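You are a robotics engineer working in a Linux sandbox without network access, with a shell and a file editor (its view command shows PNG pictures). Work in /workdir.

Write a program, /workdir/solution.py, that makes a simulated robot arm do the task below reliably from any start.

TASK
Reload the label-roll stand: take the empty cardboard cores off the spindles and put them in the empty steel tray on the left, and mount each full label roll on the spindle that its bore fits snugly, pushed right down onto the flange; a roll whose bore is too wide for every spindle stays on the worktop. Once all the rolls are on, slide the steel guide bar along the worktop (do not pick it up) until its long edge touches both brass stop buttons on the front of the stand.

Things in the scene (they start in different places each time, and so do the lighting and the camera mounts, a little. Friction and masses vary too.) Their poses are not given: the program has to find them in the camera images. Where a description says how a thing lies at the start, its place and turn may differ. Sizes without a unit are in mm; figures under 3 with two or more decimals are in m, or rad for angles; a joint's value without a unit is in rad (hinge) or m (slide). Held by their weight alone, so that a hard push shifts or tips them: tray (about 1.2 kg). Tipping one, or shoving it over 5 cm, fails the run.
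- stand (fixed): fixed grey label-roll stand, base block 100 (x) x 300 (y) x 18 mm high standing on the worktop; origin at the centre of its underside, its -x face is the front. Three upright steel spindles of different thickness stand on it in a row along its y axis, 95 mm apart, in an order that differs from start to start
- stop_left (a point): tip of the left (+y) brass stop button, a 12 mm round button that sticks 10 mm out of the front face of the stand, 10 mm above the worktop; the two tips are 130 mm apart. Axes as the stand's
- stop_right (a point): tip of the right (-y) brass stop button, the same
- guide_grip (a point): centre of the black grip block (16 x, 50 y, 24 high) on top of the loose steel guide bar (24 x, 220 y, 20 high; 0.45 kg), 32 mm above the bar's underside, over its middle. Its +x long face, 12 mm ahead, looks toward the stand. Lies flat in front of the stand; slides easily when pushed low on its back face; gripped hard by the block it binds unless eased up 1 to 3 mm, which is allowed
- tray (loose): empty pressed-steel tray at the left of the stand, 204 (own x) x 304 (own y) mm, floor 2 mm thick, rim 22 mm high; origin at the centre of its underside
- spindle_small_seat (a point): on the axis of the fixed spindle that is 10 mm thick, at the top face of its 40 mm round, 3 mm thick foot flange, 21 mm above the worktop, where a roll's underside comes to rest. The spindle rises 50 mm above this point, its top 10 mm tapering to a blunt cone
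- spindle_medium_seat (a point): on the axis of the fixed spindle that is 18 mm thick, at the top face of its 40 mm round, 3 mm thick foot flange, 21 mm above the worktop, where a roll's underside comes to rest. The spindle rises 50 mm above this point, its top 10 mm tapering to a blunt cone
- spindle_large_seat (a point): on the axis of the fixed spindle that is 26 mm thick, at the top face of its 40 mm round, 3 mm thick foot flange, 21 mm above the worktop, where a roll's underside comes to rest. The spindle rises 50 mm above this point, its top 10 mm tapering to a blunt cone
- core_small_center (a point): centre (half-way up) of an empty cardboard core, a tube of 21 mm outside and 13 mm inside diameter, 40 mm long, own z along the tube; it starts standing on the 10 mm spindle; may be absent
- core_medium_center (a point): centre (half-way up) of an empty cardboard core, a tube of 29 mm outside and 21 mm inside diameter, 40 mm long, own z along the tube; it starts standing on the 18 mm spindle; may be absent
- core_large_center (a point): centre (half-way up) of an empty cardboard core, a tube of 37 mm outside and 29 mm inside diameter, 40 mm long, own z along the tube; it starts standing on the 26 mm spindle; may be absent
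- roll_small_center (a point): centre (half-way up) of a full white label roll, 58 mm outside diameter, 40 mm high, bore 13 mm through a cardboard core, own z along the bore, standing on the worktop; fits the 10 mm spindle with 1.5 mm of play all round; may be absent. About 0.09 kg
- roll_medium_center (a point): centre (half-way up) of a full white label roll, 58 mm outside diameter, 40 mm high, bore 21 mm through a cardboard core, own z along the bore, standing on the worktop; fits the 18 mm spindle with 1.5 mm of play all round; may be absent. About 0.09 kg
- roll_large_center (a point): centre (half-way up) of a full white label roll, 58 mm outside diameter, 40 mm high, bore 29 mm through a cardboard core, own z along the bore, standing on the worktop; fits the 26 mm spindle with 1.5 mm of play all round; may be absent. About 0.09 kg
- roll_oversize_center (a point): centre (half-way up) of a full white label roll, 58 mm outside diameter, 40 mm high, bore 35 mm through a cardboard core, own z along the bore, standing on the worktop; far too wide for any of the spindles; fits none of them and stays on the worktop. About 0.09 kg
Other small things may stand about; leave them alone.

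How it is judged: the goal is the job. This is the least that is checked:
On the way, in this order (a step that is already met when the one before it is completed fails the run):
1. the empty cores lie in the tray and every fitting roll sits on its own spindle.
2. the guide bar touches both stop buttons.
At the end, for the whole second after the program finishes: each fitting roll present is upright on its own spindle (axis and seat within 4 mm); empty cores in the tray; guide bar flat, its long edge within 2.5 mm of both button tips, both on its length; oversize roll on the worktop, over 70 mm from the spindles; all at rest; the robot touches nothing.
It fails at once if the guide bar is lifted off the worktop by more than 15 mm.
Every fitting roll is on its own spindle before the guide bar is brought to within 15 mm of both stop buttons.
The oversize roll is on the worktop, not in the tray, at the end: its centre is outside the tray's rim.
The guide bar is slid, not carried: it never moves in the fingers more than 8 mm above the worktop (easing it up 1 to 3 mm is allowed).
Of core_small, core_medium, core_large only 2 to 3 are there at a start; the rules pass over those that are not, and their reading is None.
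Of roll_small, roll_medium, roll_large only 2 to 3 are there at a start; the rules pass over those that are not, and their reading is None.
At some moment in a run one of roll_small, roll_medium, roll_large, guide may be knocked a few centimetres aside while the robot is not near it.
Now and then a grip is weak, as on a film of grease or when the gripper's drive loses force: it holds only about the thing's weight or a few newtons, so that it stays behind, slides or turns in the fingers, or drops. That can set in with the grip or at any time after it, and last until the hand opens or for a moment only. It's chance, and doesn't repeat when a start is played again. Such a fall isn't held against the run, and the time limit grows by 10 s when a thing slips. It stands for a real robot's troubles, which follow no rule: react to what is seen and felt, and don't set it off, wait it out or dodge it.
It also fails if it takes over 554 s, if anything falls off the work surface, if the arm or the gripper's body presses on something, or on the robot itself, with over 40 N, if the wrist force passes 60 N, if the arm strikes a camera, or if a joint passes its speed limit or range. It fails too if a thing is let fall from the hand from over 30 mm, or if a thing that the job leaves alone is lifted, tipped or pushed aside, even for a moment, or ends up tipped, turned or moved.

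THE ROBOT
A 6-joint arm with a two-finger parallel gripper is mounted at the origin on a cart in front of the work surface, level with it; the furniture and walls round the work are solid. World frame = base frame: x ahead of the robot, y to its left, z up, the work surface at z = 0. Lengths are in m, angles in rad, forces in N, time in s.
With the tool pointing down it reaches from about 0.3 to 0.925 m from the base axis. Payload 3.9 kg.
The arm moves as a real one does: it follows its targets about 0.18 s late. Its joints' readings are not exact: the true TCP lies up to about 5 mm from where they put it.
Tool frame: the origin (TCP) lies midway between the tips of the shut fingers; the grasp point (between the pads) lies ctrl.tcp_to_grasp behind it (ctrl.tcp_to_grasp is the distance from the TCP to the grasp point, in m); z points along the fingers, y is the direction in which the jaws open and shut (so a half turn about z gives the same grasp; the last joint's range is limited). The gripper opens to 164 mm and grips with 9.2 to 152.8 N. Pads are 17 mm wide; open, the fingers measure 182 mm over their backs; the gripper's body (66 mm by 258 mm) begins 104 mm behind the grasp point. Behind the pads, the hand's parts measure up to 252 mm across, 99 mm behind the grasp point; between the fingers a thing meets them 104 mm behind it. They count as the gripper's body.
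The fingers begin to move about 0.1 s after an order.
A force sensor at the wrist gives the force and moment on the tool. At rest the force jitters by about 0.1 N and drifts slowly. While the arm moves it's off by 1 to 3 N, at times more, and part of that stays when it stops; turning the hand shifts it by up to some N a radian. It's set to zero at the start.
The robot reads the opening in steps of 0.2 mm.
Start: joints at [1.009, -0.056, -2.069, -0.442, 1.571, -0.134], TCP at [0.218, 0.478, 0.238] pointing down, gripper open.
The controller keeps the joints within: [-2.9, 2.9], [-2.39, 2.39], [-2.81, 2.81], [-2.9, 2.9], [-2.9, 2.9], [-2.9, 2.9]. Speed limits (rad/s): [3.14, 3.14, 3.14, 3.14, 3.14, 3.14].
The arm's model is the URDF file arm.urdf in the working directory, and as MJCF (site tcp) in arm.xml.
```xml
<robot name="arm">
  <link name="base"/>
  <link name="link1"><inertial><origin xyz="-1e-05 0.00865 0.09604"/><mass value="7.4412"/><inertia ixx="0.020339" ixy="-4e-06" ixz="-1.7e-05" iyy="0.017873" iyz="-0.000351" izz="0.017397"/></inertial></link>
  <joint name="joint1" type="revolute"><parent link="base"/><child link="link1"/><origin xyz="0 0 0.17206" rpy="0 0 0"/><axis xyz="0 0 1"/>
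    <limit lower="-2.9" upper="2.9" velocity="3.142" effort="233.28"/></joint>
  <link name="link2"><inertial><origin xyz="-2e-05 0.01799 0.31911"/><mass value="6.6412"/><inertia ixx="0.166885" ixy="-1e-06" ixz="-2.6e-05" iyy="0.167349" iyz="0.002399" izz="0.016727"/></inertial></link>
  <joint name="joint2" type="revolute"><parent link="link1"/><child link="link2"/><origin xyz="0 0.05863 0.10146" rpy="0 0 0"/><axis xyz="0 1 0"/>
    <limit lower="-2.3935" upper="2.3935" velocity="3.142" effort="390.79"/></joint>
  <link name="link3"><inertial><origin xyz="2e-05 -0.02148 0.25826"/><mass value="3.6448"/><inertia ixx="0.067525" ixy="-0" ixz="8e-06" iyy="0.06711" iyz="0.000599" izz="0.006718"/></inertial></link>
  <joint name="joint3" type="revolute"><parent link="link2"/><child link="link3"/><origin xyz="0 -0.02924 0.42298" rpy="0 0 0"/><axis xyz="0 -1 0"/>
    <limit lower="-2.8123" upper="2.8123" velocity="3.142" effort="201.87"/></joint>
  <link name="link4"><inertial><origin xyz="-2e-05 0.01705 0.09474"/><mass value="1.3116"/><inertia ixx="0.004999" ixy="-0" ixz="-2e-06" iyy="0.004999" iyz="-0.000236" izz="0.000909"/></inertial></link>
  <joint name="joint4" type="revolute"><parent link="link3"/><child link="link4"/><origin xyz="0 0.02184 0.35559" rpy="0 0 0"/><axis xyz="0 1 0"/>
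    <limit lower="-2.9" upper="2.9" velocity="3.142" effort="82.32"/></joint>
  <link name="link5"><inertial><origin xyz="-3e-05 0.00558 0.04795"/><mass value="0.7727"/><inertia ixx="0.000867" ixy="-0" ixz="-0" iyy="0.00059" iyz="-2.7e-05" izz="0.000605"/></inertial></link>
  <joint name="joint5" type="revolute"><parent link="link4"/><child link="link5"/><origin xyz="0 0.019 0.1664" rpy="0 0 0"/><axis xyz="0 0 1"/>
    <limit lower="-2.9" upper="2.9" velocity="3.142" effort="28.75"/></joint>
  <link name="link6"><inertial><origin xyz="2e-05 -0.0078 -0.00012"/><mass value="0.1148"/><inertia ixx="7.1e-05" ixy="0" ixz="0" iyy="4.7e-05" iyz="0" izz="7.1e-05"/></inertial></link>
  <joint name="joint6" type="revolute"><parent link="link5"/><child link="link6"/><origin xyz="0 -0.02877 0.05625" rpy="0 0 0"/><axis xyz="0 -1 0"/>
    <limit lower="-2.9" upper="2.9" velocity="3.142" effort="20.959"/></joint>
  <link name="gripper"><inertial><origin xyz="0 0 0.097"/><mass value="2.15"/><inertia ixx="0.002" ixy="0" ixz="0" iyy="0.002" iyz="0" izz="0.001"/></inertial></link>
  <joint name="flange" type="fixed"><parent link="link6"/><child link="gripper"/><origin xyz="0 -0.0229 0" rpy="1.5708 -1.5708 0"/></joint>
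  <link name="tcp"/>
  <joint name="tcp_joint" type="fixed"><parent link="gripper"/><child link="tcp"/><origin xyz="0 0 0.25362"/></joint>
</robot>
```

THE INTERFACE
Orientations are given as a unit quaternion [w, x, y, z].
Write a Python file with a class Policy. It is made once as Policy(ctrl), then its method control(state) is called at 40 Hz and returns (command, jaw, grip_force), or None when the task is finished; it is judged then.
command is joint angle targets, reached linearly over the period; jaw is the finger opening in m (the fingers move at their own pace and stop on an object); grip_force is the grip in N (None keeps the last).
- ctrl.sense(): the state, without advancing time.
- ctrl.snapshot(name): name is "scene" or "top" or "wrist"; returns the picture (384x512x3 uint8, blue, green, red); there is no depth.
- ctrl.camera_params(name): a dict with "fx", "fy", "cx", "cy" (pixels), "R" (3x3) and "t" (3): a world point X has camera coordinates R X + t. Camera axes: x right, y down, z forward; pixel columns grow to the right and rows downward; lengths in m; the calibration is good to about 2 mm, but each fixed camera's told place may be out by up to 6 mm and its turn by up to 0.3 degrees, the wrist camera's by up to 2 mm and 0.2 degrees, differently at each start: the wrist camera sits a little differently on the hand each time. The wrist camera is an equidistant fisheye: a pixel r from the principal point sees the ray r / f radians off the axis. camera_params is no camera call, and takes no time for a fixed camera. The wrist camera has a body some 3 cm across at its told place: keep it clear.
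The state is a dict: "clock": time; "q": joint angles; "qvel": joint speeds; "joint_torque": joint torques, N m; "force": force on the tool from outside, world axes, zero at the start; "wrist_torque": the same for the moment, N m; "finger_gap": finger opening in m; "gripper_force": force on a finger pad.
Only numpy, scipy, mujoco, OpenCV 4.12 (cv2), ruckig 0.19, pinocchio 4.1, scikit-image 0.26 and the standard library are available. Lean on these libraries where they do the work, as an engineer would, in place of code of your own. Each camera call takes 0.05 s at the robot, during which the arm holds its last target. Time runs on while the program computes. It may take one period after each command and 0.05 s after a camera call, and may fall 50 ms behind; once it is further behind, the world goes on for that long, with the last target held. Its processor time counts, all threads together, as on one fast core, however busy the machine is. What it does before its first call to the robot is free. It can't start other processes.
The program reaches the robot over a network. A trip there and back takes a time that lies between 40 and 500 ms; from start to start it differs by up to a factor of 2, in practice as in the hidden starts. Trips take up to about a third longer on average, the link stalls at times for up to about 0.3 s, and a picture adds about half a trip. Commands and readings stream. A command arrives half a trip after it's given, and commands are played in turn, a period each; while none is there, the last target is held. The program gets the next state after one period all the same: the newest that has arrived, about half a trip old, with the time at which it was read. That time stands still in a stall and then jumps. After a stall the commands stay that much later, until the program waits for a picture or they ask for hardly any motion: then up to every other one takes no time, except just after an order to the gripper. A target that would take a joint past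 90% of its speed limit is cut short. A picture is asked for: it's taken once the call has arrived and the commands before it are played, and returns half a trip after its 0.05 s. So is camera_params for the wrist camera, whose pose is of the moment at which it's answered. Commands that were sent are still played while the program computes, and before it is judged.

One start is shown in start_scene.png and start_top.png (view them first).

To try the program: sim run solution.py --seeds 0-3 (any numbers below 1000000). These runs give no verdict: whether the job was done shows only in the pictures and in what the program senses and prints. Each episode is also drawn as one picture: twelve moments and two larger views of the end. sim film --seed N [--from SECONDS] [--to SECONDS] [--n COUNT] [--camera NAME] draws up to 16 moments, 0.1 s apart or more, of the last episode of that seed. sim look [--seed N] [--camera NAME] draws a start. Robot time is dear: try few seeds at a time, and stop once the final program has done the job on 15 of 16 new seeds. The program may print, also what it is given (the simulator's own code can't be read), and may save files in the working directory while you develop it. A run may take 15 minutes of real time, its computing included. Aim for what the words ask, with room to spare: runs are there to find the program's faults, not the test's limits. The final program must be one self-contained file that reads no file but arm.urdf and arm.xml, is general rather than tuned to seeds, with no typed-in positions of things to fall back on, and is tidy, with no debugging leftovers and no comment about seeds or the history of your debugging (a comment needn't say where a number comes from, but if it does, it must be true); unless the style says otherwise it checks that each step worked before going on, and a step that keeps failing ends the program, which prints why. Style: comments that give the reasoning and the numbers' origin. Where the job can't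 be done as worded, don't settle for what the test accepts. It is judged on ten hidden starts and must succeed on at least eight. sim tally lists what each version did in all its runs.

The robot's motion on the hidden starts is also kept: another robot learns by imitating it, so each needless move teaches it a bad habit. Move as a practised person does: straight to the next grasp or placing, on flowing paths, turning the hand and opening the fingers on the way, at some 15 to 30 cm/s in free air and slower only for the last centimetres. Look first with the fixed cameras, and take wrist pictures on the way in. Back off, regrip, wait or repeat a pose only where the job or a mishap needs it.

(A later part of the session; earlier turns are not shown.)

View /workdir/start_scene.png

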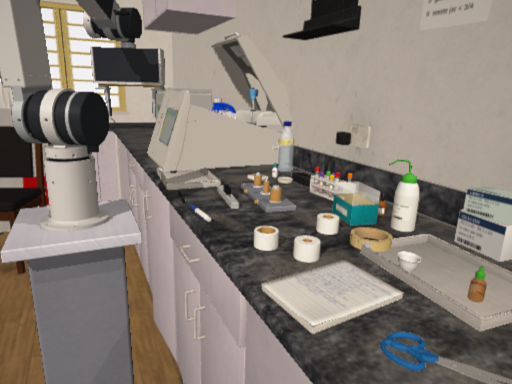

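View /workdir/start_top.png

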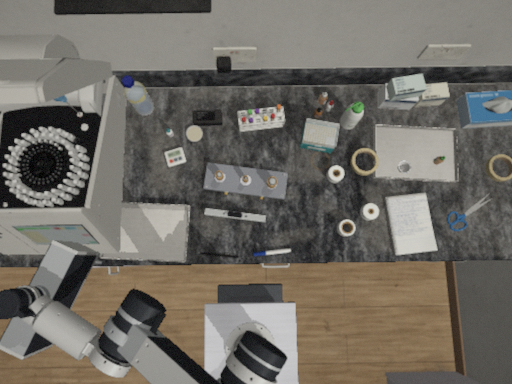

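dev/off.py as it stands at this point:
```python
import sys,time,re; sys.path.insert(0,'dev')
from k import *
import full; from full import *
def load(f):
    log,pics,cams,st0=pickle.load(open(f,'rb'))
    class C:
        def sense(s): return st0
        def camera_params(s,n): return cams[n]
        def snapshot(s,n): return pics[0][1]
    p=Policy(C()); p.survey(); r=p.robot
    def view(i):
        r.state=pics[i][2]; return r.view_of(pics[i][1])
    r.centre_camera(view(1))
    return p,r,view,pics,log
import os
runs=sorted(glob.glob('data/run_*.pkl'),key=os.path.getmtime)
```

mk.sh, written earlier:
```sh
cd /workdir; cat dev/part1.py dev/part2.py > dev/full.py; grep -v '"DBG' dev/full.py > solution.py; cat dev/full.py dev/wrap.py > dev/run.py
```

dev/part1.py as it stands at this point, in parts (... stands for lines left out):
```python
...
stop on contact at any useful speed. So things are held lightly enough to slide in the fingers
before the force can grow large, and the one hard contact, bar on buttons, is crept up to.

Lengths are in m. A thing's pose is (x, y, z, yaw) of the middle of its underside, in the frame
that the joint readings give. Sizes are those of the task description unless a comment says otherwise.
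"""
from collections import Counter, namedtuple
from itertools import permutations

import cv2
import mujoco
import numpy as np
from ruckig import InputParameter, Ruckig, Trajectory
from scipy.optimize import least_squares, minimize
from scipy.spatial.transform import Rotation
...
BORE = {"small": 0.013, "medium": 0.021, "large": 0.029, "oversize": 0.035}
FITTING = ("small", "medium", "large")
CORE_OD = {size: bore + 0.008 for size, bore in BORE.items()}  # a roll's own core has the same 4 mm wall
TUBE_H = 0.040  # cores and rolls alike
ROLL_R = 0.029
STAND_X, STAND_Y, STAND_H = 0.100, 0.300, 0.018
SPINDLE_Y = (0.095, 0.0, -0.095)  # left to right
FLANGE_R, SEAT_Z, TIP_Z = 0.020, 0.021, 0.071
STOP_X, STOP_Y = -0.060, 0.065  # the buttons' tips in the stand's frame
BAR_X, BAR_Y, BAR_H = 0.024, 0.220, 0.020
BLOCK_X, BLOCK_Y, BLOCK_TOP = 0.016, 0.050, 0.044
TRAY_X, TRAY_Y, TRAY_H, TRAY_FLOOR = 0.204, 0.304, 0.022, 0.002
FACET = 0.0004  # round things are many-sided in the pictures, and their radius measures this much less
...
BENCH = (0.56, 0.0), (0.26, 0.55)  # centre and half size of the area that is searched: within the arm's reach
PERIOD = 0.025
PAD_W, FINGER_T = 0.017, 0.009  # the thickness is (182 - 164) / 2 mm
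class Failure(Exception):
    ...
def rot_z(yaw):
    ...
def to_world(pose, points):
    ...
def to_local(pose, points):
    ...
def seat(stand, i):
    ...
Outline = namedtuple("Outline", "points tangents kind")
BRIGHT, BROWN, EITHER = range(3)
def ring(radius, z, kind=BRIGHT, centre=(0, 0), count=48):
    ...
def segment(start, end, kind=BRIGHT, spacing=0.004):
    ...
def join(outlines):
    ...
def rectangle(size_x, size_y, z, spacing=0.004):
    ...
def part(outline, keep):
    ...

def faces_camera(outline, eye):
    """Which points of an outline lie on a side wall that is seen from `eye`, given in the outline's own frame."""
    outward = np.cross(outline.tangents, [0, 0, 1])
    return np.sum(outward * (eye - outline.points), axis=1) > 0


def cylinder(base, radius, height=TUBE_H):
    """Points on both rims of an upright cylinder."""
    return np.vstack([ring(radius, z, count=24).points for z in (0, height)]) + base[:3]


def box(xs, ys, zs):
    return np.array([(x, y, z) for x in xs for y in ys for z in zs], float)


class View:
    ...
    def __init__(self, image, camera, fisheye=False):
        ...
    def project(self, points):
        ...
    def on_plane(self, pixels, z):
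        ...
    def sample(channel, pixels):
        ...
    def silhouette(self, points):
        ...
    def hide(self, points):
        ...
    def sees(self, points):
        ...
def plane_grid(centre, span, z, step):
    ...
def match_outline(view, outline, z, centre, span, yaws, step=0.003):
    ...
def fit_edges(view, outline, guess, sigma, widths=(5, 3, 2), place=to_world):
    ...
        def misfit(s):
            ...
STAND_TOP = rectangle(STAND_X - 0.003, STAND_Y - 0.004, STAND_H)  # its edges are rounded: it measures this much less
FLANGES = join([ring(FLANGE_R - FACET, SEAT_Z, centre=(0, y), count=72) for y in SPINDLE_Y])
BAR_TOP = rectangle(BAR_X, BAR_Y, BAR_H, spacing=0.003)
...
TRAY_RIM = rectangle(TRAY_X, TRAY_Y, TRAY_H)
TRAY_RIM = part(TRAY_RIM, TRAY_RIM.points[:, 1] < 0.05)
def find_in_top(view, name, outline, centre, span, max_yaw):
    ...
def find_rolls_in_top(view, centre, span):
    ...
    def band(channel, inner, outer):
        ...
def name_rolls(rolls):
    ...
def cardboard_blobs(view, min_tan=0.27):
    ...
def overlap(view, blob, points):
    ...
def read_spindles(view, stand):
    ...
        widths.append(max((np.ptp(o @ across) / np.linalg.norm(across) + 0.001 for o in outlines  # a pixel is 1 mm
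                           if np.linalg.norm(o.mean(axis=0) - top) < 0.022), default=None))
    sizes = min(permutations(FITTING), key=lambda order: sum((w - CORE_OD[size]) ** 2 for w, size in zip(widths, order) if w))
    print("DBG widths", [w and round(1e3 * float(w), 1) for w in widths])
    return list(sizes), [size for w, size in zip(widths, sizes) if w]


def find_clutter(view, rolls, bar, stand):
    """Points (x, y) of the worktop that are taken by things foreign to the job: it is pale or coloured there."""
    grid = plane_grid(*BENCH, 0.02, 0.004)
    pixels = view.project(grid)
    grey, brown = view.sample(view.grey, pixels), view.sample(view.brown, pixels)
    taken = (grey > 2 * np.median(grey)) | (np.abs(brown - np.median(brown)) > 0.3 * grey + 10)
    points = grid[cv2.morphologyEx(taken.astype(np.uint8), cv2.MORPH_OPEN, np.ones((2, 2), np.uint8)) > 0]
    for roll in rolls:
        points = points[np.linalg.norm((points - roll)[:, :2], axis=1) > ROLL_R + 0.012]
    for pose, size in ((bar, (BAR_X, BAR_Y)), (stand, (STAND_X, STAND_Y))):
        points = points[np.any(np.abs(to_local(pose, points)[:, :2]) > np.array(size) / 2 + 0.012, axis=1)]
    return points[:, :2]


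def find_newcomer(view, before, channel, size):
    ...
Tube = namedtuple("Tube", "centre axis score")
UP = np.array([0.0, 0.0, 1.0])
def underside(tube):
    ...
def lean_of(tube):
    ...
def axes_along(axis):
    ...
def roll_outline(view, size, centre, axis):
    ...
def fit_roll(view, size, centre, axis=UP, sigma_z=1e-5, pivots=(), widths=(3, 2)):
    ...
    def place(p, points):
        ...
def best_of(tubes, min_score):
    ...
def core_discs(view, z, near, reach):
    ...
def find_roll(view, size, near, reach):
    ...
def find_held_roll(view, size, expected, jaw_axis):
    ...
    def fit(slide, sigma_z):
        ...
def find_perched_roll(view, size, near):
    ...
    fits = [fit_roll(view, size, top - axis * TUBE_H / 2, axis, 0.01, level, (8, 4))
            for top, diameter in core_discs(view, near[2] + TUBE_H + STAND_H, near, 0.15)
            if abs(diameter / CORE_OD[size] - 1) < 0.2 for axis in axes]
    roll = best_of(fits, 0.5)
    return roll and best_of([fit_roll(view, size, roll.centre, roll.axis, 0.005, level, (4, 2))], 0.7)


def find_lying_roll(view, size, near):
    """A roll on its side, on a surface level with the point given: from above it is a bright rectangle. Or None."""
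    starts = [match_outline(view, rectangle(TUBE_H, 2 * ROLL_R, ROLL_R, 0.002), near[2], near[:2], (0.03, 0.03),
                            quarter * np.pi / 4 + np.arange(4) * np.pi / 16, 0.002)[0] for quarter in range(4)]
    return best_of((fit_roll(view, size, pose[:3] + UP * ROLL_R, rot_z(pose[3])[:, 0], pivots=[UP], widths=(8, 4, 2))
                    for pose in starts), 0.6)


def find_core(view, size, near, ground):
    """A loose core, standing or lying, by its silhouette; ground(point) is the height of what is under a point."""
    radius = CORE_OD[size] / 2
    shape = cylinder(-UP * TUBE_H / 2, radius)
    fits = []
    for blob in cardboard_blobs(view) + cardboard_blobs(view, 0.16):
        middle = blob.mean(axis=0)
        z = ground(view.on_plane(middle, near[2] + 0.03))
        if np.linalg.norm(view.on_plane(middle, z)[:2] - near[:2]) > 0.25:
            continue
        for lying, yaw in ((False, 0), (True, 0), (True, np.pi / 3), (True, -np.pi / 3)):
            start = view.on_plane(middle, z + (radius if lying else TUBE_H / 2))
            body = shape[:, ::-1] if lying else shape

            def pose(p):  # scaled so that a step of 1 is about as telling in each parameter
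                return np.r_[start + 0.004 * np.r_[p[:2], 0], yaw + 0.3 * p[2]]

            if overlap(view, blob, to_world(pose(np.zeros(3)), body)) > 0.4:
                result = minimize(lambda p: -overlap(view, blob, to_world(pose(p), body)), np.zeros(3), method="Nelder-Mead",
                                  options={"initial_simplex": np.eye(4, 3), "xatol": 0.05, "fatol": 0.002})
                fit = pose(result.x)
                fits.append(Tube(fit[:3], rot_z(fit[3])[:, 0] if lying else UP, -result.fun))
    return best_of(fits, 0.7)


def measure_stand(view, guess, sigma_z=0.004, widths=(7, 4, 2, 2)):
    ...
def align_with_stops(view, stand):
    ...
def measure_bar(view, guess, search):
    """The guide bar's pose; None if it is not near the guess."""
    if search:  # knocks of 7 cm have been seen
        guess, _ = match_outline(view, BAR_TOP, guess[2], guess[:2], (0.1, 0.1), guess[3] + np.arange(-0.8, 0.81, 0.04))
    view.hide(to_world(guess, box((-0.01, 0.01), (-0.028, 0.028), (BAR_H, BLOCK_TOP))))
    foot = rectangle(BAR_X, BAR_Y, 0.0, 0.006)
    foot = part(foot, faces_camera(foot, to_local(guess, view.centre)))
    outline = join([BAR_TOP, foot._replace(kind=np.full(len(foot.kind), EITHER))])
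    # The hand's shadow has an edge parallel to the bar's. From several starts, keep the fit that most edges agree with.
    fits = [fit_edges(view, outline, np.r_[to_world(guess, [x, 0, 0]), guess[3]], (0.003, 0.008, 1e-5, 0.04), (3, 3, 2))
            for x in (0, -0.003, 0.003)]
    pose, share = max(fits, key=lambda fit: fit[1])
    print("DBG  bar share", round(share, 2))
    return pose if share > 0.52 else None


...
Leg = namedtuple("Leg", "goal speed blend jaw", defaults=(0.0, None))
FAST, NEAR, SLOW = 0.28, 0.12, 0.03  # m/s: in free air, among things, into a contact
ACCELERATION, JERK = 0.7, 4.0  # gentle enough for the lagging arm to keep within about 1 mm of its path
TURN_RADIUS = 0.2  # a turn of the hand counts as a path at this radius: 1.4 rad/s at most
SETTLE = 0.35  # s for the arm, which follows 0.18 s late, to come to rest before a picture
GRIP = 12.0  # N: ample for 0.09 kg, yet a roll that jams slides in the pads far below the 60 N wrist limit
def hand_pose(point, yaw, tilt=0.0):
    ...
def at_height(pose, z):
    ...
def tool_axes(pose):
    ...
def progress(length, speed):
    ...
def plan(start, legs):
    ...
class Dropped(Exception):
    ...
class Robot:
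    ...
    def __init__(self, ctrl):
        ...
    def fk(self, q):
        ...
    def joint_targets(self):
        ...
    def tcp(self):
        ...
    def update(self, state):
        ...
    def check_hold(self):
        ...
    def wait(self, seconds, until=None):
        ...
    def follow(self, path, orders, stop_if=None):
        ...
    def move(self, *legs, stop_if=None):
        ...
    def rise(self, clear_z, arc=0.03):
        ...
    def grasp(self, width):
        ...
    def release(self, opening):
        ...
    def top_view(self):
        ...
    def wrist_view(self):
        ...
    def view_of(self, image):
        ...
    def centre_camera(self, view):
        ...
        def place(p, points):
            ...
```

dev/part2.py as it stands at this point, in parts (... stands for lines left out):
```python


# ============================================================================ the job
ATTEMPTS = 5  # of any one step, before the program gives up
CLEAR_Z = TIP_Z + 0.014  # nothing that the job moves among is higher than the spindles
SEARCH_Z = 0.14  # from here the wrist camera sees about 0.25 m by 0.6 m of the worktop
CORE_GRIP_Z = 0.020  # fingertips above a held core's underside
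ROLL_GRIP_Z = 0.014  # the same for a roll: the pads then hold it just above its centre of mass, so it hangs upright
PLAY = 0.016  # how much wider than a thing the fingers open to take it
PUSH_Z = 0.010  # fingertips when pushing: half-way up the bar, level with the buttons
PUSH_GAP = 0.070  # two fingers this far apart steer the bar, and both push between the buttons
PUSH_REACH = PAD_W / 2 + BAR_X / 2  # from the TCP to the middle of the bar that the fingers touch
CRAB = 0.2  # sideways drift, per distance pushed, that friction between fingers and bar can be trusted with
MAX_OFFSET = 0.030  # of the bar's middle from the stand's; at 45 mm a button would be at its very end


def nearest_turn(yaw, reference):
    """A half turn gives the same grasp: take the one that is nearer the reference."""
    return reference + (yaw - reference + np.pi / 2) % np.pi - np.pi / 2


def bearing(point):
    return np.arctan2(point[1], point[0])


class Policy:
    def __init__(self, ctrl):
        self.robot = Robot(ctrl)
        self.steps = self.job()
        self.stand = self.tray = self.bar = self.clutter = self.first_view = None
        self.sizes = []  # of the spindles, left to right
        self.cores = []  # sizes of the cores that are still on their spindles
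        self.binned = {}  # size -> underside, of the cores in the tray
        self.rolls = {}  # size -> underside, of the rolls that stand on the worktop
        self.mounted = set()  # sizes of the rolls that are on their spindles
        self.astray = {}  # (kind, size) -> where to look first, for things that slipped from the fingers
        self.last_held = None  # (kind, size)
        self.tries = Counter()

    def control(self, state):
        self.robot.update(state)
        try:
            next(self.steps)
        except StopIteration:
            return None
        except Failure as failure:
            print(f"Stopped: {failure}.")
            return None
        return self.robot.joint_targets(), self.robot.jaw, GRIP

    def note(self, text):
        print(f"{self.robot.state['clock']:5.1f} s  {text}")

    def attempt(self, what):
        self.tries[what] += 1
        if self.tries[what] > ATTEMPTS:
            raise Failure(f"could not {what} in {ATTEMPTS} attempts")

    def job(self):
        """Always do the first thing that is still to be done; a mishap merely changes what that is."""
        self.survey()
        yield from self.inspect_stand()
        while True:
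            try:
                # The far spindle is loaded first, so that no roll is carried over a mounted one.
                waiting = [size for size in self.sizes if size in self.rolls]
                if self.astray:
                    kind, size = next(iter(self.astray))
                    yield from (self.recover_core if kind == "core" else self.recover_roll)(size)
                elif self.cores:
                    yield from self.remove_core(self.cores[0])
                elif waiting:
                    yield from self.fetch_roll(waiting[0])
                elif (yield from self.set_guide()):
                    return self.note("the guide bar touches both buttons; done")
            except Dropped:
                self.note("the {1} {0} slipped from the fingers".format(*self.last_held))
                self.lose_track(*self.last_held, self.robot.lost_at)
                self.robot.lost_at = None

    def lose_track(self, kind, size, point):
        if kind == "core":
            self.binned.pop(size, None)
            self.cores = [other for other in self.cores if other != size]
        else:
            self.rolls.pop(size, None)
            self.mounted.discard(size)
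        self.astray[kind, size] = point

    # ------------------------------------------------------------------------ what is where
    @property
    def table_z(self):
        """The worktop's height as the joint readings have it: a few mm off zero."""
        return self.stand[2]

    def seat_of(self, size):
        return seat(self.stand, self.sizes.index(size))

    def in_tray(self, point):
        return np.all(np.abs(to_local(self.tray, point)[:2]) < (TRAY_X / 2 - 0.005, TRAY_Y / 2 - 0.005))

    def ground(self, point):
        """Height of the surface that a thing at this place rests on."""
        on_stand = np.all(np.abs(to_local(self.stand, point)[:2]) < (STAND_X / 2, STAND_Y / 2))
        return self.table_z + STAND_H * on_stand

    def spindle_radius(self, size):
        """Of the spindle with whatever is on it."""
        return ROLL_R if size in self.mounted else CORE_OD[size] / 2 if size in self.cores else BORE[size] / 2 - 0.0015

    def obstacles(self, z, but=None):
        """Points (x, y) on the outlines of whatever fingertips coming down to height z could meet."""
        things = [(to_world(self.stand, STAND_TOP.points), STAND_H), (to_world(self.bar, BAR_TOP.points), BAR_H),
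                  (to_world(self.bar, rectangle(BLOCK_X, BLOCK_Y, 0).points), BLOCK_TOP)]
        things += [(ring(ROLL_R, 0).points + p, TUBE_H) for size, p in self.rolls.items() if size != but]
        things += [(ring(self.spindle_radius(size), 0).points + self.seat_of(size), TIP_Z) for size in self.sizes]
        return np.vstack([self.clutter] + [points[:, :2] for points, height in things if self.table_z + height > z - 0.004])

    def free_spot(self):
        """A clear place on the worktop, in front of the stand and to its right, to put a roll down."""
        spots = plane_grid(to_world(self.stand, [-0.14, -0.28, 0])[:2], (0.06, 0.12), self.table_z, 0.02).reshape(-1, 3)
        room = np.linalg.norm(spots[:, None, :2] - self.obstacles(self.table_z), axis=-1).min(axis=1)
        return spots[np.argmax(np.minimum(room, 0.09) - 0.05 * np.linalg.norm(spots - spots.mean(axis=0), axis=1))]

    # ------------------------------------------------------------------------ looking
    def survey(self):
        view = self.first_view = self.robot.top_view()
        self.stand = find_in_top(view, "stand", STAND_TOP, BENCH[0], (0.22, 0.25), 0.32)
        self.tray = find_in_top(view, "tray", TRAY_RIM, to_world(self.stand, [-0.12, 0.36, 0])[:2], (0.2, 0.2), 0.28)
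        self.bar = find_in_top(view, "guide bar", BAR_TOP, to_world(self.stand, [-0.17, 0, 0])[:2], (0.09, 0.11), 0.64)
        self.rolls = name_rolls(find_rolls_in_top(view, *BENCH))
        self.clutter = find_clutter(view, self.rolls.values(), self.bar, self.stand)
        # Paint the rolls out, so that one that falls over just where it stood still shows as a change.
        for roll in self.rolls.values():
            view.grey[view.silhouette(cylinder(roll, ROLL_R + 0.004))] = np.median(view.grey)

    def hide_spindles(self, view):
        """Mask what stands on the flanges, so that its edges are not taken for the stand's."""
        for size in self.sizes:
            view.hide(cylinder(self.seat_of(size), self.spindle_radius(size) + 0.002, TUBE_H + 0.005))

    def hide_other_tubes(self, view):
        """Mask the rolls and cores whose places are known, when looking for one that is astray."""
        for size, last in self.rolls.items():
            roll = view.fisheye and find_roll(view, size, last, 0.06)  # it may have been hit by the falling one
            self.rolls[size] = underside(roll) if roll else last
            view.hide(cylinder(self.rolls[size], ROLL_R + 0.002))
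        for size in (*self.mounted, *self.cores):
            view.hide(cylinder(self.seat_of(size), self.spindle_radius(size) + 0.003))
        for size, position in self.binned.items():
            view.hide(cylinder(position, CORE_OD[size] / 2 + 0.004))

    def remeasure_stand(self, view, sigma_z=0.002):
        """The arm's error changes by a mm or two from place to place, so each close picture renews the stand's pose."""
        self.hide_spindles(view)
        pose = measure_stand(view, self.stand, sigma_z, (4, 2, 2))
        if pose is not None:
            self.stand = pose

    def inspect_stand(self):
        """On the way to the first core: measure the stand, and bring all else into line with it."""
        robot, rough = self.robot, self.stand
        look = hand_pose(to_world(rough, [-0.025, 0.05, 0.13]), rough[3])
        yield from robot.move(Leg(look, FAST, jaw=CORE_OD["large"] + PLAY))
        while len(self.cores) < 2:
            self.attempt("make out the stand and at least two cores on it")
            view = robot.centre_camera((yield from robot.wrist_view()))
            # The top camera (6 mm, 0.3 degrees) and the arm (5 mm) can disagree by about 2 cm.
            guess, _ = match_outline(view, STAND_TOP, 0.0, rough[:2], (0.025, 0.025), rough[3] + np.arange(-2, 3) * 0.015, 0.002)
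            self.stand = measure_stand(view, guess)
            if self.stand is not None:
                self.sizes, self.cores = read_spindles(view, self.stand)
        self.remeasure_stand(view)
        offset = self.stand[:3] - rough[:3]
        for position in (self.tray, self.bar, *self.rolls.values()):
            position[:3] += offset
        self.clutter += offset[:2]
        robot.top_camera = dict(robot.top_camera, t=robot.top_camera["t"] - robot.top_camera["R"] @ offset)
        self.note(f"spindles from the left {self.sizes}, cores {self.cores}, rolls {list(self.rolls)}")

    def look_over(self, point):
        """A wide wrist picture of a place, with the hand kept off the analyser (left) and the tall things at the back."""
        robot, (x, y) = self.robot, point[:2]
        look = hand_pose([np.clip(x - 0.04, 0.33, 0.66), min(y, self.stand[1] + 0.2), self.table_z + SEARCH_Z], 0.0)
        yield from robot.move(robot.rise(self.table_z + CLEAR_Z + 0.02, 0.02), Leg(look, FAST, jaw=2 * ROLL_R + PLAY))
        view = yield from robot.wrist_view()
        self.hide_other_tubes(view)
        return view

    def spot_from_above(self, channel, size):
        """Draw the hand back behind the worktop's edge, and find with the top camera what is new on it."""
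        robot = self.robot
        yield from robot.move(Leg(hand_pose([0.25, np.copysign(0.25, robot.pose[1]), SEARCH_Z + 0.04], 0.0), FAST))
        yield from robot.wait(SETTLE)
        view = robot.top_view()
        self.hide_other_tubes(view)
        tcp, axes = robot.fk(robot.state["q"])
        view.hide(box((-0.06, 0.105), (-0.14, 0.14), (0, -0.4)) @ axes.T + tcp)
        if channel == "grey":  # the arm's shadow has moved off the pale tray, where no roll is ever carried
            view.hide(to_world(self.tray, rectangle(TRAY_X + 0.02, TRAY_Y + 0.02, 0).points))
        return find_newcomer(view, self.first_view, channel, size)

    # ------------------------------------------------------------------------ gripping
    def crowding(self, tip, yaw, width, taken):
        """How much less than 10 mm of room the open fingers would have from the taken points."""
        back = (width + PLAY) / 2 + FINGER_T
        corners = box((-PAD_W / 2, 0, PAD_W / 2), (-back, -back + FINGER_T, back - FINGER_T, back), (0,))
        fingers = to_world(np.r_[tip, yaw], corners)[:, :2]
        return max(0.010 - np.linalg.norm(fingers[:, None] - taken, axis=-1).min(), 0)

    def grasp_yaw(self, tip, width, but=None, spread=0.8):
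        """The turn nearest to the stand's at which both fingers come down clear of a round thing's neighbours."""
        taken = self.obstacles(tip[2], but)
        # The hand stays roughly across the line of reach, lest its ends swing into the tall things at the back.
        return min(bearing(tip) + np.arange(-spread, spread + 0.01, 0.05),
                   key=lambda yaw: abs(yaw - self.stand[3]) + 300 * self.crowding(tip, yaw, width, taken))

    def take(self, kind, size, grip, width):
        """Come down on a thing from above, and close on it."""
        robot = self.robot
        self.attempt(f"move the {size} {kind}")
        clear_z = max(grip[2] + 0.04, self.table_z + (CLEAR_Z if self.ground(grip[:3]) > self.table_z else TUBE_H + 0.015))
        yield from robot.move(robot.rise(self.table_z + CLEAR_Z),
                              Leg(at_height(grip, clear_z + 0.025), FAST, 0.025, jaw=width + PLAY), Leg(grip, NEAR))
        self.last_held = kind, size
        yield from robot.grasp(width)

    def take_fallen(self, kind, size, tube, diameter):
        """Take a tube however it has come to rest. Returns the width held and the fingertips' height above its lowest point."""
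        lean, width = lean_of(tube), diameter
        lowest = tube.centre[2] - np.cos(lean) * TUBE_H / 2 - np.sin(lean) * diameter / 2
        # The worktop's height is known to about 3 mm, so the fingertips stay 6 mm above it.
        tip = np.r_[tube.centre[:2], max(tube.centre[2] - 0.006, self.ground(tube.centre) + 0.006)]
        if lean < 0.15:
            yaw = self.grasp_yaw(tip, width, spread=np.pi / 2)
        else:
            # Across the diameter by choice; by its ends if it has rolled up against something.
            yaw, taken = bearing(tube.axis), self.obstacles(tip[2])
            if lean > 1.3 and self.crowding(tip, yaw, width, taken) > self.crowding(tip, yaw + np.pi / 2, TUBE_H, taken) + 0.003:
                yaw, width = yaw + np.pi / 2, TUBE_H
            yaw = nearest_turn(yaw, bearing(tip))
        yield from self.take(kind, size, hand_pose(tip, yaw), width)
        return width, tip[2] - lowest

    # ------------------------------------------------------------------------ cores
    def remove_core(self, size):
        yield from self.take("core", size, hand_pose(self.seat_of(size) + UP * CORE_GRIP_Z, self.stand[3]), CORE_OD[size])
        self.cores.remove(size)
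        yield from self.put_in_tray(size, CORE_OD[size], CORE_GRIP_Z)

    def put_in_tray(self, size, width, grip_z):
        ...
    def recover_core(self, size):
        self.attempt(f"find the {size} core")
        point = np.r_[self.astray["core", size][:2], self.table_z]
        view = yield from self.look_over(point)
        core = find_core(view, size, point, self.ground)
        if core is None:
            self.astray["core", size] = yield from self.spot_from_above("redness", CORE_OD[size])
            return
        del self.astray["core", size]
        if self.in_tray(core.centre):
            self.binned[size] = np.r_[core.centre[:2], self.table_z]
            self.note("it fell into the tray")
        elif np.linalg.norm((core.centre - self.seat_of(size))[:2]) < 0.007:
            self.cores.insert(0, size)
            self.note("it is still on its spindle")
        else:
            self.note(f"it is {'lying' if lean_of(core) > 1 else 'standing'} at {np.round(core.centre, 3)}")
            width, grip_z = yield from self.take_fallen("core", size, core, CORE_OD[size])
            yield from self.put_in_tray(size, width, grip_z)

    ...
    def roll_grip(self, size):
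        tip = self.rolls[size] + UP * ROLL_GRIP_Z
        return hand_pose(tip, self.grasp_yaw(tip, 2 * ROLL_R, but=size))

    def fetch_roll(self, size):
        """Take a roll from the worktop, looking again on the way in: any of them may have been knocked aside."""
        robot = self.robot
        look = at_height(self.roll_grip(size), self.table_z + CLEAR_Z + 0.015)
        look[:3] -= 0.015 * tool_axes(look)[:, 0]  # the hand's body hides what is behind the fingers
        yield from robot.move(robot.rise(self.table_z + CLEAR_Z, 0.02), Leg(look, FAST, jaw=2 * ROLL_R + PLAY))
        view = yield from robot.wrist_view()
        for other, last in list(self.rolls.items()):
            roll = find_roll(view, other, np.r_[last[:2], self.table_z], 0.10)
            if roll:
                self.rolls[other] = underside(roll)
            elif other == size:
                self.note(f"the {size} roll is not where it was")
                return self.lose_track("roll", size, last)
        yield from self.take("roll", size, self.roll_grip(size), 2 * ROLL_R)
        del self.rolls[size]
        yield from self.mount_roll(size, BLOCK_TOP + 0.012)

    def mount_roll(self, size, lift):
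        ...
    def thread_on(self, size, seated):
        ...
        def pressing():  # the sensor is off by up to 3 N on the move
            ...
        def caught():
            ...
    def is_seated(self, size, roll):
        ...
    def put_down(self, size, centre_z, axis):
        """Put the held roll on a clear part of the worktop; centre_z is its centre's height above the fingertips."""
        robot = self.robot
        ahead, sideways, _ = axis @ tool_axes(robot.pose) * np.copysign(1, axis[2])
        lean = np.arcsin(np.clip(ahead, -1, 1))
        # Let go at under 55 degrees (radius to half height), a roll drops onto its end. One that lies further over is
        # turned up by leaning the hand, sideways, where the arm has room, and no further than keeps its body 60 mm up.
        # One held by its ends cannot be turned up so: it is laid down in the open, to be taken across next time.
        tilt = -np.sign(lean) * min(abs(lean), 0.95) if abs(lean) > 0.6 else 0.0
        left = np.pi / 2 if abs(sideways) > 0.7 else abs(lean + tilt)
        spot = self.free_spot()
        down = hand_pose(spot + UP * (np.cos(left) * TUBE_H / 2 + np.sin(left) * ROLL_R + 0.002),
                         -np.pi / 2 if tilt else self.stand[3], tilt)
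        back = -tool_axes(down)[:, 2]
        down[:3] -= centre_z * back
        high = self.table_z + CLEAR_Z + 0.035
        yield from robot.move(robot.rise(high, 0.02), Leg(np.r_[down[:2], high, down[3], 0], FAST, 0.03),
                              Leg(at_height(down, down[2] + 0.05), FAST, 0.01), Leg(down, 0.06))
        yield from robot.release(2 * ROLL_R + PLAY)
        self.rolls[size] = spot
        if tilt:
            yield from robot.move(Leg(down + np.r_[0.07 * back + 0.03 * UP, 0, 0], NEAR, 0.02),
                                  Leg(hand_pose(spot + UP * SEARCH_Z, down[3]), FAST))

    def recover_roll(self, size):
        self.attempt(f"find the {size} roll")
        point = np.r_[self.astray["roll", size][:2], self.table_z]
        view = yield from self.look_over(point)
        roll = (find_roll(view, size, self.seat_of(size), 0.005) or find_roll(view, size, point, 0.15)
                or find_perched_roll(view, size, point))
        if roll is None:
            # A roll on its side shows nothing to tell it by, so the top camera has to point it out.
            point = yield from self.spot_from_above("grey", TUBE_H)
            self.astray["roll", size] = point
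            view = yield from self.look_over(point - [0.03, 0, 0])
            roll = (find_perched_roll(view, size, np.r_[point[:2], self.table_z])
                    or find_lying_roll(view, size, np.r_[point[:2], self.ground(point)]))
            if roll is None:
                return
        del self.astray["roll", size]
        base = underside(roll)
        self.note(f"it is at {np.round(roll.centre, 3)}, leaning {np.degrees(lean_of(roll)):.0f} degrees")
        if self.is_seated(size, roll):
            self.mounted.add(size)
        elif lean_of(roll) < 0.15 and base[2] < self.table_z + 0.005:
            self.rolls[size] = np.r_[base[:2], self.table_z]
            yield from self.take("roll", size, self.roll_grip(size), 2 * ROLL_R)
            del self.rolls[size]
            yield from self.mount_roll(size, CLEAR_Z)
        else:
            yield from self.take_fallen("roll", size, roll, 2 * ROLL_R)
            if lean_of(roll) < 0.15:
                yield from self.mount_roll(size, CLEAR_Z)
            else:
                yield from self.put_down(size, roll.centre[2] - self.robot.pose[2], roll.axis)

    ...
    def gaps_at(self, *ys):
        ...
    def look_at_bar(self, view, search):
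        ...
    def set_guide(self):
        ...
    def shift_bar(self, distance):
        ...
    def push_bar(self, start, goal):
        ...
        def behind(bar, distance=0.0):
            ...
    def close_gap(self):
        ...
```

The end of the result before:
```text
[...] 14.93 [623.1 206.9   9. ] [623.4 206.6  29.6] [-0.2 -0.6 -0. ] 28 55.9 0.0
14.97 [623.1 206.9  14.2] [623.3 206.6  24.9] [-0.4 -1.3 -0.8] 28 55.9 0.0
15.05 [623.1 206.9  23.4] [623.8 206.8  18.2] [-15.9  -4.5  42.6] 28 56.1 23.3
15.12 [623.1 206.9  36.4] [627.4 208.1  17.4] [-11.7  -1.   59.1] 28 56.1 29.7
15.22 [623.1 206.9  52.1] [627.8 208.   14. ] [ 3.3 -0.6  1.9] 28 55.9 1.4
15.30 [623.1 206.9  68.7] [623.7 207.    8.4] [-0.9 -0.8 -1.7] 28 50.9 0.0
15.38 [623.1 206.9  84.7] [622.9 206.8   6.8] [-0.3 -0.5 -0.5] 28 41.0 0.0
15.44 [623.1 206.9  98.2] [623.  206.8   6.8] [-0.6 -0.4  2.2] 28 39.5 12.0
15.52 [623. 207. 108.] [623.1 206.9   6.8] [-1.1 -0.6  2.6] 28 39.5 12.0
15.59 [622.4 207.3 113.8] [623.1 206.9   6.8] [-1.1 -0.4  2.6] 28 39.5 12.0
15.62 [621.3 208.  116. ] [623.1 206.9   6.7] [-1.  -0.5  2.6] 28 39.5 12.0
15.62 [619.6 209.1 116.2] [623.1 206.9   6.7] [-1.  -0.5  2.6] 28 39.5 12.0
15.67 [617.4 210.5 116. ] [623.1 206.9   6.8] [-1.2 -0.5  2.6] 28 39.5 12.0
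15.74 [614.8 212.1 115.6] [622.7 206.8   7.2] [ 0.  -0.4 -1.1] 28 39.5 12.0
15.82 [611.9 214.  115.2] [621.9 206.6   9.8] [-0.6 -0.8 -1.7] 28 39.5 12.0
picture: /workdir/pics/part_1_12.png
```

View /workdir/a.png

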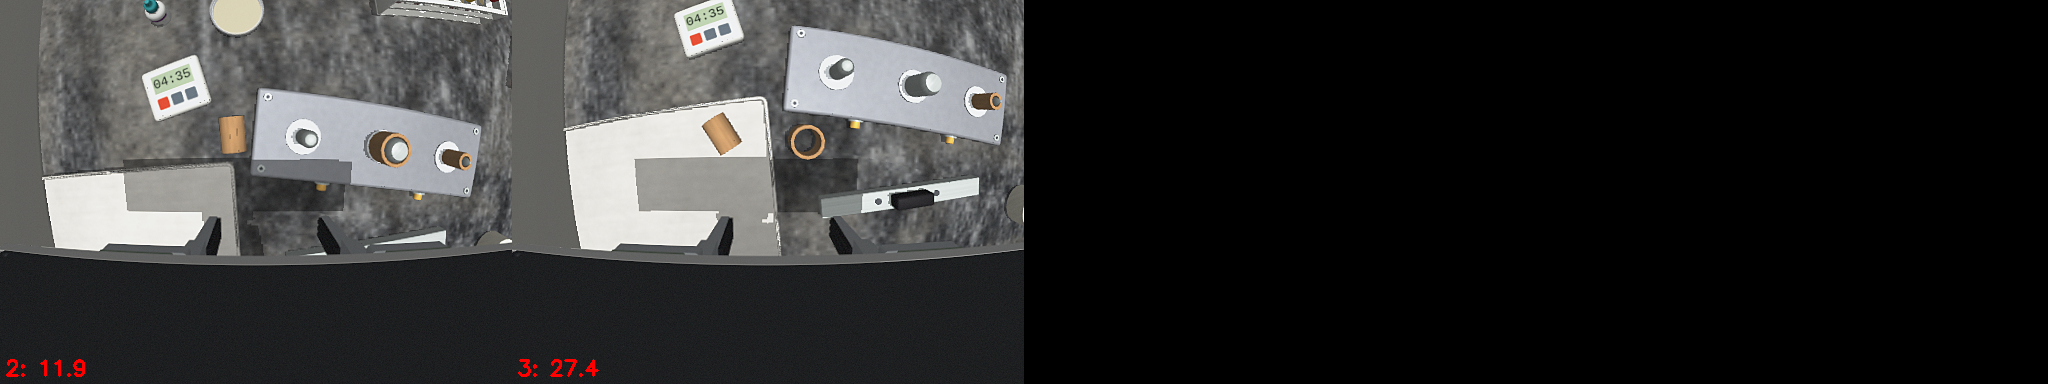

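```bash
cd /workdir; python3 - <<'E'
def rep(a,b):
    global s
    assert a in s,a
    s=s.replace(a,b)
def between(a,b,new):
    global s
    i=s.index(a); j=s.index(b,i); s=s[:i]+new+s[j:]
s=open('dev/part1.py').read()
rep("from itertools import permutations","from itertools import permutations, product")
between("def find_lying_roll","def find_core",'''def find_lying_roll(view, size, near, reach):
    """A roll on its side, on a surface level with the point given: from above it is a bright rectangle. Or None."""
    starts = [match_outline(view, rectangle(TUBE_H, 2 * ROLL_R, ROLL_R, 0.002), near[2], near[:2], (reach, reach),
                            quarter * np.pi / 4 + np.arange(4) * np.pi / 16)[0] for quarter in range(4)]
    fits = [fit_roll(view, size, pose[:3] + UP * ROLL_R, rot_z(pose[3])[:, 0], pivots=[UP], widths=(8, 4, 2)) for pose in starts]
    print("DBG lying", [(np.round(f.centre, 3), round(f.score, 2)) for f in fits])
    return best_of(fits, 0.7)


''')
rep('''def cylinder(base''','''def area(size_x, size_y):
    """Points that fill a level rectangle, about 4 mm apart."""
    return box(*(np.linspace(-s / 2, s / 2, round(s / 0.004) + 1) for s in (size_x, size_y)), (0,))


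def disc(radius):
    return np.vstack([ring(r, 0).points for r in np.arange(radius, 0, -0.004)])


def cylinder(base''')
rep("    return np.array([(x, y, z) for x in xs for y in ys for z in zs], float)","    return np.stack(np.meshgrid(xs, ys, zs), axis=-1).reshape(-1, 3).astype(float)")
open('dev/part1.py','w').write(s)

s=open('dev/part2.py').read()
rep("SEARCH_Z = 0.14  # from here the wrist camera sees about 0.25 m by 0.6 m of the worktop","SEARCH_Z = 0.17  # from here the wrist camera sees about 0.3 m by 0.7 m of the worktop")
between("    def obstacles","    # ------------------------------------------------------------------------ looking",'''    def obstacles(self, tip, reach=0.075, but=None):
        """Points (x, y), within reach of a place, of whatever fingertips coming down to its height could meet."""
        things = [(to_world(pose, area(x, y)), height) for pose, x, y, height in (
            (self.stand, STAND_X, STAND_Y, STAND_H), (self.bar, BAR_X, BAR_Y, BAR_H), (self.bar, BLOCK_X, BLOCK_Y, BLOCK_TOP),
            (self.tray, TRAY_X + 0.004, TRAY_Y + 0.004, TRAY_H))]
        things += [(disc(ROLL_R) + position, TUBE_H) for size, position in self.rolls.items() if size != but]
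        things += [(disc(self.spindle_radius(size)) + self.seat_of(size), TIP_Z) for size in self.sizes]
        points = np.vstack([self.clutter] + [p[:, :2] for p, height in things if self.table_z + height > tip[2] - 0.004])
        return points[np.linalg.norm(points - tip[:2], axis=1) < reach]

    def free_spot(self):
        """A clear place on the worktop, in front of the stand and to its right, to put a roll down."""
        middle = to_world(self.stand, [-0.14, -0.28, 0])
        spots = plane_grid(middle[:2], (0.06, 0.12), self.table_z, 0.02).reshape(-1, 3)
        room = np.linalg.norm(spots[:, None, :2] - self.obstacles(middle, 0.25), axis=-1).min(axis=1, initial=0.09)
        return spots[np.argmax(room - 0.05 * np.linalg.norm(spots - middle, axis=1))]

''')
rep("self.clutter = find_clutter(view, self.rolls.values(), self.bar, self.stand)","self.clutter = find_clutter(view, self.rolls.values(), self.bar, self.stand, self.tray)")
rep('''        # Paint the rolls out, so that one that falls over just where it stood still shows as a change.
        for roll in self.rolls.values():
            view.grey[view.silhouette(cylinder(roll, ROLL_R + 0.004))] = np.median(view.grey)
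''','''        # This picture is what a lost thing is later told from. The rolls are painted out, so that one that falls over
        # where it stood is a change, and the dark parts are raised, so that a shadow moving off the worktop is none.
        for roll in self.rolls.values():
            view.grey[view.silhouette(cylinder(roll, ROLL_R + 0.004))] = 0
        view.grey = np.maximum(view.grey, np.median(view.grey))
''')
between("    def hide_other_tubes","    def remeasure_stand",'''    def hide_known_things(self, view):
        """When looking for a thing that is astray, mask the others; first see whether they were hit or knocked."""
        if view.fisheye:
            for size, last in self.rolls.items():
                roll = find_roll(view, size, last, KNOCK)
                self.rolls[size] = underside(roll) if roll else last
            bar = measure_bar(view, self.bar, search=True) if view.sees(self.bar[:3])[0] else None
        else:
            bar, _ = match_outline(view, BAR_TOP, self.table_z, self.bar[:2], (KNOCK, KNOCK), self.bar[3] + BAR_TURNS)
        if bar is not None:
            self.bar = bar
        for position in self.rolls.values():
            view.hide(cylinder(position, ROLL_R + 0.002))
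        for size in (*self.mounted, *self.cores):
            view.hide(cylinder(self.seat_of(size), self.spindle_radius(size) + 0.003))
        for size, position in self.binned.items():
            view.hide(cylinder(position, CORE_OD[size] / 2 + 0.004))

''')
s=s.replace("self.hide_other_tubes(view)","self.hide_known_things(view)")
rep("np.clip(x - 0.04, 0.33, 0.66)","np.clip(x - 0.06, 0.33, 0.66)")
rep("SEARCH_Z + 0.04]","SEARCH_Z]")
rep('''        if channel == "grey":  # the arm's shadow has moved off the pale tray, where no roll is ever carried
            view.hide(to_world(self.tray, rectangle(TRAY_X + 0.02, TRAY_Y + 0.02, 0).points))
''','''        if channel == "grey":  # the bar and the tray are as pale as a roll, and one may have moved, the other come out of shade
            view.hide(to_world(self.bar, area(BAR_X + 0.008, BAR_Y + 0.008) + UP * BAR_H))
            view.hide(to_world(self.tray, area(TRAY_X + 0.02, TRAY_Y + 0.02)))
''')
between("    def crowding","    # ------------------------------------------------------------------------ cores",'''    def take(self, kind, size, grip, width, play=PLAY):
        """Come down on a thing from above, and close on it."""
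        robot = self.robot
        self.attempt(f"move the {size} {kind}")
        # Sideways motion ends above the rolls or, near the stand, above the spindles.
        by_stand = np.all(np.abs(to_local(self.stand, grip[:3])[:2]) < (STAND_X / 2 + 0.03, STAND_Y / 2 + 0.03))
        clear_z = max(grip[2] + 0.04, self.table_z + (CLEAR_Z if by_stand else TUBE_H + 0.015))
        yield from robot.move(robot.rise(self.table_z + CLEAR_Z),
                              Leg(at_height(grip, clear_z + 0.025), FAST, 0.025, jaw=width + play), Leg(grip, NEAR))
        self.last_held = kind, size
        yield from robot.grasp(width)

    def take_fallen(self, kind, size, tube, diameter):
        """Take a tube however it has come to rest, in the way that leaves the fingers most room. Returns the width held."""
        lean = lean_of(tube)
        # The worktop's height is known to about 2 mm, so the fingertips stay 6 mm above it.
        tip = np.r_[tube.centre[:2], max(tube.centre[2] - 0.006, self.ground(tube.centre) + 0.006)]
        # A way to hold it: yaw, width, fingertips raised by, and how much worse a hold that is.
        if lean < 0.15:
            ways = [(bearing(tip) + turn, diameter, up, abs(turn) + 50 * up) for turn in np.arange(-1.5, 1.6, 0.15) for up in (0, 0.013)]
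        else:
            ways = [(bearing(tube.axis) + turn, diameter, 0, 2 * abs(turn)) for turn in (0, -0.2, 0.2)]
            if lean > 1.3:  # by its ends, if it has rolled up against something
                ways += [(bearing(tube.axis) + np.pi / 2 + turn, TUBE_H, 0, 1 + 2 * abs(turn)) for turn in (0, -0.2, 0.2)]
        taken = {up: self.obstacles(tip + UP * up) for up in {way[2] for way in ways}}
        grasps = []
        for (yaw, width, up, cost), along, play in product(ways, (0, -0.006, 0.006), (PLAY, PLAY / 2)):
            grip = hand_pose(tip + rot_z(yaw) @ [along, 0, up], nearest_turn(yaw, bearing(tip)))
            cost += 100 * abs(along) + 50 * (PLAY - play) + crowding(grip, width + play, taken[up])
            grasps.append((cost, grip, width, play))
        cost, grip, width, play = min(grasps, key=lambda grasp: grasp[0])
        print("DBG fallen", cost, grip, width, play)
        yield from self.take(kind, size, grip, width, play)
        return width

''')
rep('''def bearing(point):''','''def crowding(grip, opening, taken):
    """A cost for open fingers that come within 10 mm of taken points; 1 mm weighs like 0.3 rad of turning."""
    local = np.abs((taken - grip[:2]) @ rot_z(grip[3])[:2, :2]) - (0, (opening + FINGER_T) / 2)
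    beyond = np.abs(local) - (PAD_W / 2, FINGER_T / 2)
    room = beyond.max(axis=1).min(initial=0.010)
    return 300 * (0.010 - room) + 1500 * max(0.002 - room, 0)


def bearing(point):''')
rep('''            width, grip_z = yield from self.take_fallen("core", size, core, CORE_OD[size])
            yield from self.put_in_tray(size, width, grip_z)''','''            width = yield from self.take_fallen("core", size, core, CORE_OD[size])
            yield from self.put_in_tray(size, width, self.robot.pose[2] - self.ground(core.centre))''')
rep('''        tip = self.rolls[size] + UP * ROLL_GRIP_Z
        return hand_pose(tip, self.grasp_yaw(tip, 2 * ROLL_R, but=size))''','''        """The grasp, turned as little from the stand's yaw as may be, at which both fingers clear the roll's neighbours."""
        tip = self.rolls[size] + UP * ROLL_GRIP_Z
        taken = self.obstacles(tip, but=size)
        # The hand stays roughly across the line of reach, lest its ends swing into the tall things at the back.
        return min((hand_pose(tip, bearing(tip) + turn) for turn in np.arange(-0.8, 0.81, 0.05)),
                   key=lambda grip: abs(grip[3] - self.stand[3]) + crowding(grip, 2 * ROLL_R + PLAY, taken))''')
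rep("np.r_[last[:2], self.table_z], 0.10)","np.r_[last[:2], self.table_z], KNOCK)")
rep('''        self.rolls[size] = spot
        if tilt:''','''        if left < 1:
            self.rolls[size] = spot
        else:
            self.astray["roll", size] = spot
        if tilt:''')
between("    def recover_roll","        del self.astray[\"roll\", size]",'''    def recover_roll(self, size):
        self.attempt(f"find the {size} roll")
        point = np.r_[self.astray["roll", size][:2], self.table_z]
        view = yield from self.look_over(point)
        roll = (find_roll(view, size, self.seat_of(size), 0.005) or find_roll(view, size, point, 0.2)
                or find_perched_roll(view, size, point) or find_lying_roll(view, size, np.r_[point[:2], self.ground(point)], 0.08))
        if roll is None:
            self.astray["roll", size] = yield from self.spot_from_above("grey", 0.05)
            return
''')
rep("ATTEMPTS = 5 ","ATTEMPTS = 6 ")
open('dev/part2.py','w').write(s)
s=open('dev/part1.py').read()
rep("def find_clutter(view, rolls, bar, stand):","def find_clutter(view, rolls, bar, stand, tray):")
rep("(stand, (STAND_X, STAND_Y))):","(stand, (STAND_X, STAND_Y)), (tray, (TRAY_X, TRAY_Y))):")
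rep("    if search:  # knocks of 7 cm have been seen\n        guess, _ = match_outline(view, BAR_TOP, guess[2], guess[:2], (0.1, 0.1), guess[3] + np.arange(-0.8, 0.81, 0.04))","    if search:\n        guess, _ = match_outline(view, BAR_TOP, guess[2], guess[:2], (KNOCK, KNOCK), guess[3] + BAR_TURNS)")
rep("FACET = ","KNOCK = 0.10  # how far a knocked thing is looked for (\"a few centimetres\": measured up to 7)\nBAR_TURNS = np.arange(-0.8, 0.81, 0.04)  # and how far the bar may have been turned by it\nFACET = ")
open('dev/part1.py','w').write(s)
E
sh dev/mk.sh; cat > dev/t10.py <<'E'
from off import *
import io,contextlib
# lying-roll finder: true and false scores
for f,idx in (('data/run_522377.pkl',[(5,(.54,-.15)),(7,(.5,-.17)),(8,(.45,-.33)),(9,(.45,-.33)),(11,(.56,-.1)),(12,(.6,-.1)),(14,(.6,-.25))]),('data/run_511888.pkl',[(5,(.47,-.45)),(7,(.35,.2)),(13,(.62,0)),(2,(.65,.22)),(12,(.66,-.3))])):
    p,r,view,pics,log=load(f); v=view(1); rough=p.stand
    g,_=match_outline(v,STAND_TOP,0.,p.stand[:2],(.025,.025),p.stand[3]+np.arange(-2,3)*.015,.002); p.stand=measure_stand(v,g)
    p.sizes,_=read_spindles(v,p.stand); p.rolls.pop('small'); p.bar[2]=p.table_z
    for x in p.rolls.values(): x[2]=p.table_z
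    for i,pt in idx:
        v=view(i); t=time.process_time(); p.hide_known_things(v); print(i,p.bar); pt=np.r_[pt,p.table_z]; find_lying_roll(v,'small',np.r_[pt[:2],p.ground(pt)],.08); print('   t',time.process_time()-t)
E
python3 dev/t10.py | sed 's/array//g'
```

```text
DBG widths [21.0, 37.2, 29.3]
DBG  bar share 0.69
5 [ 0.5472 -0.0289 -0.0035  0.0738]
DBG lying [(([ 0.5  , -0.17 ,  0.026]), 0.86), (([ 0.601, -0.154,  0.026]), 0.49), (([ 0.498, -0.173,  0.026]), 0.47), (([ 0.505, -0.168,  0.026]), 0.51)]
   t 0.29108858299999985
DBG  bar share 0.65
7 [ 0.5478 -0.0283 -0.0035  0.0743]
DBG lying [(([ 0.502, -0.17 ,  0.026]), 1.0), (([ 0.502, -0.169,  0.026]), 0.35), (([ 0.506, -0.162,  0.026]), 0.63), (([ 0.505, -0.17 ,  0.026]), 0.33)]
   t 0.23926385100000003
DBG  bar share 0.3
8 [ 0.5478 -0.0283 -0.0035  0.0743]
DBG lying [(([ 0.446, -0.346,  0.026]), 0.5), (([ 0.44 , -0.351,  0.026]), 0.97), (([ 0.44 , -0.351,  0.026]), 0.94), (([ 0.446, -0.346,  0.026]), 0.5)]
   t 0.21653617999999986
DBG  bar share 0.27
9 [ 0.5478 -0.0283 -0.0035  0.0743]
DBG lying [(([ 0.447, -0.346,  0.026]), 0.47), (([ 0.439, -0.351,  0.026]), 1.0), (([ 0.439, -0.351,  0.026]), 1.0), (([ 0.448, -0.346,  0.026]), 0.5)]
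   t 0.19852284099999995
DBG  bar share 0.8
11 [ 0.5475 -0.0285 -0.0035  0.0752]
DBG lying [(([ 0.593, -0.145,  0.026]), 0.68), (([ 0.637, -0.155,  0.026]), 0.44), (([ 0.637, -0.155,  0.026]), 0.45), (([ 0.594, -0.145,  0.026]), 0.68)]
   t 0.194677172
DBG  bar share 0.73
12 [ 0.5478 -0.0284 -0.0035  0.0733]
DBG lying [(([ 0.64 , -0.147,  0.044]), 0.46), (([ 0.635, -0.157,  0.044]), 0.36), (([ 0.636, -0.151,  0.044]), 0.42), (([ 0.64 , -0.147,  0.044]), 0.45)]
   t 0.20943319700000007
DBG  bar share 0.79
14 [ 0.5476 -0.0285 -0.0035  0.075 ]
DBG lying [(([ 0.541, -0.175,  0.026]), 0.51), (([ 0.608, -0.244,  0.026]), 0.23), (([ 0.555, -0.332,  0.026]), 0.32), (([ 0.62 , -0.304,  0.026]), 0.23)]
   t 0.20467502999999976
DBG widths [28.3, 36.5, 21.2]
5 [ 0.4808  0.0354 -0.0021  0.1227]
DBG lying [(([ 0.502, -0.52 ,  0.027]), 0.55), (([ 0.494, -0.514,  0.027]), 0.32), (([ 0.492, -0.516,  0.027]), 0.36), (([ 0.502, -0.52 ,  0.027]), 0.65)]
   t 0.07796414699999987
DBG  bar share 0.68
7 [ 0.4791  0.0336 -0.0021  0.1277]
DBG lying [(([0.411, 0.219, 0.027]), 0.55), (([0.409, 0.217, 0.027]), 0.29), (([0.421, 0.219, 0.027]), 0.46), (([0.411, 0.219, 0.027]), 0.52)]
   t 0.2536100610000003
DBG  bar share 0.75
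13 [ 0.4789  0.0353 -0.0021  0.1304]
DBG lying [(([ 0.625, -0.08 ,  0.045]), 0.5), (([ 0.593, -0.055,  0.045]), 0.24), (([ 0.589, -0.062,  0.045]), 0.33), (([ 0.625, -0.08 ,  0.045]), 0.53)]
   t 0.30874550199999984
DBG  bar share 0.29
2 [ 0.4789  0.0353 -0.0021  0.1304]
DBG lying [(([0.678, 0.271, 0.027]), 0.32), (([0.606, 0.164, 0.027]), 0.62), (([0.673, 0.273, 0.027]), 0.4), (([0.6  , 0.157, 0.027]), 0.34)]
   t 0.31415791900000034
12 [ 0.4789  0.0353 -0.0021  0.1304]
DBG lying [(([ 0.72 , -0.296,  0.027]), 0.46), (([ 0.732, -0.302,  0.027]), 0.57), (([ 0.732, -0.302,  0.027]), 0.6), (([ 0.72 , -0.296,  0.027]), 0.49)]
   t 0.14884679000000034
```

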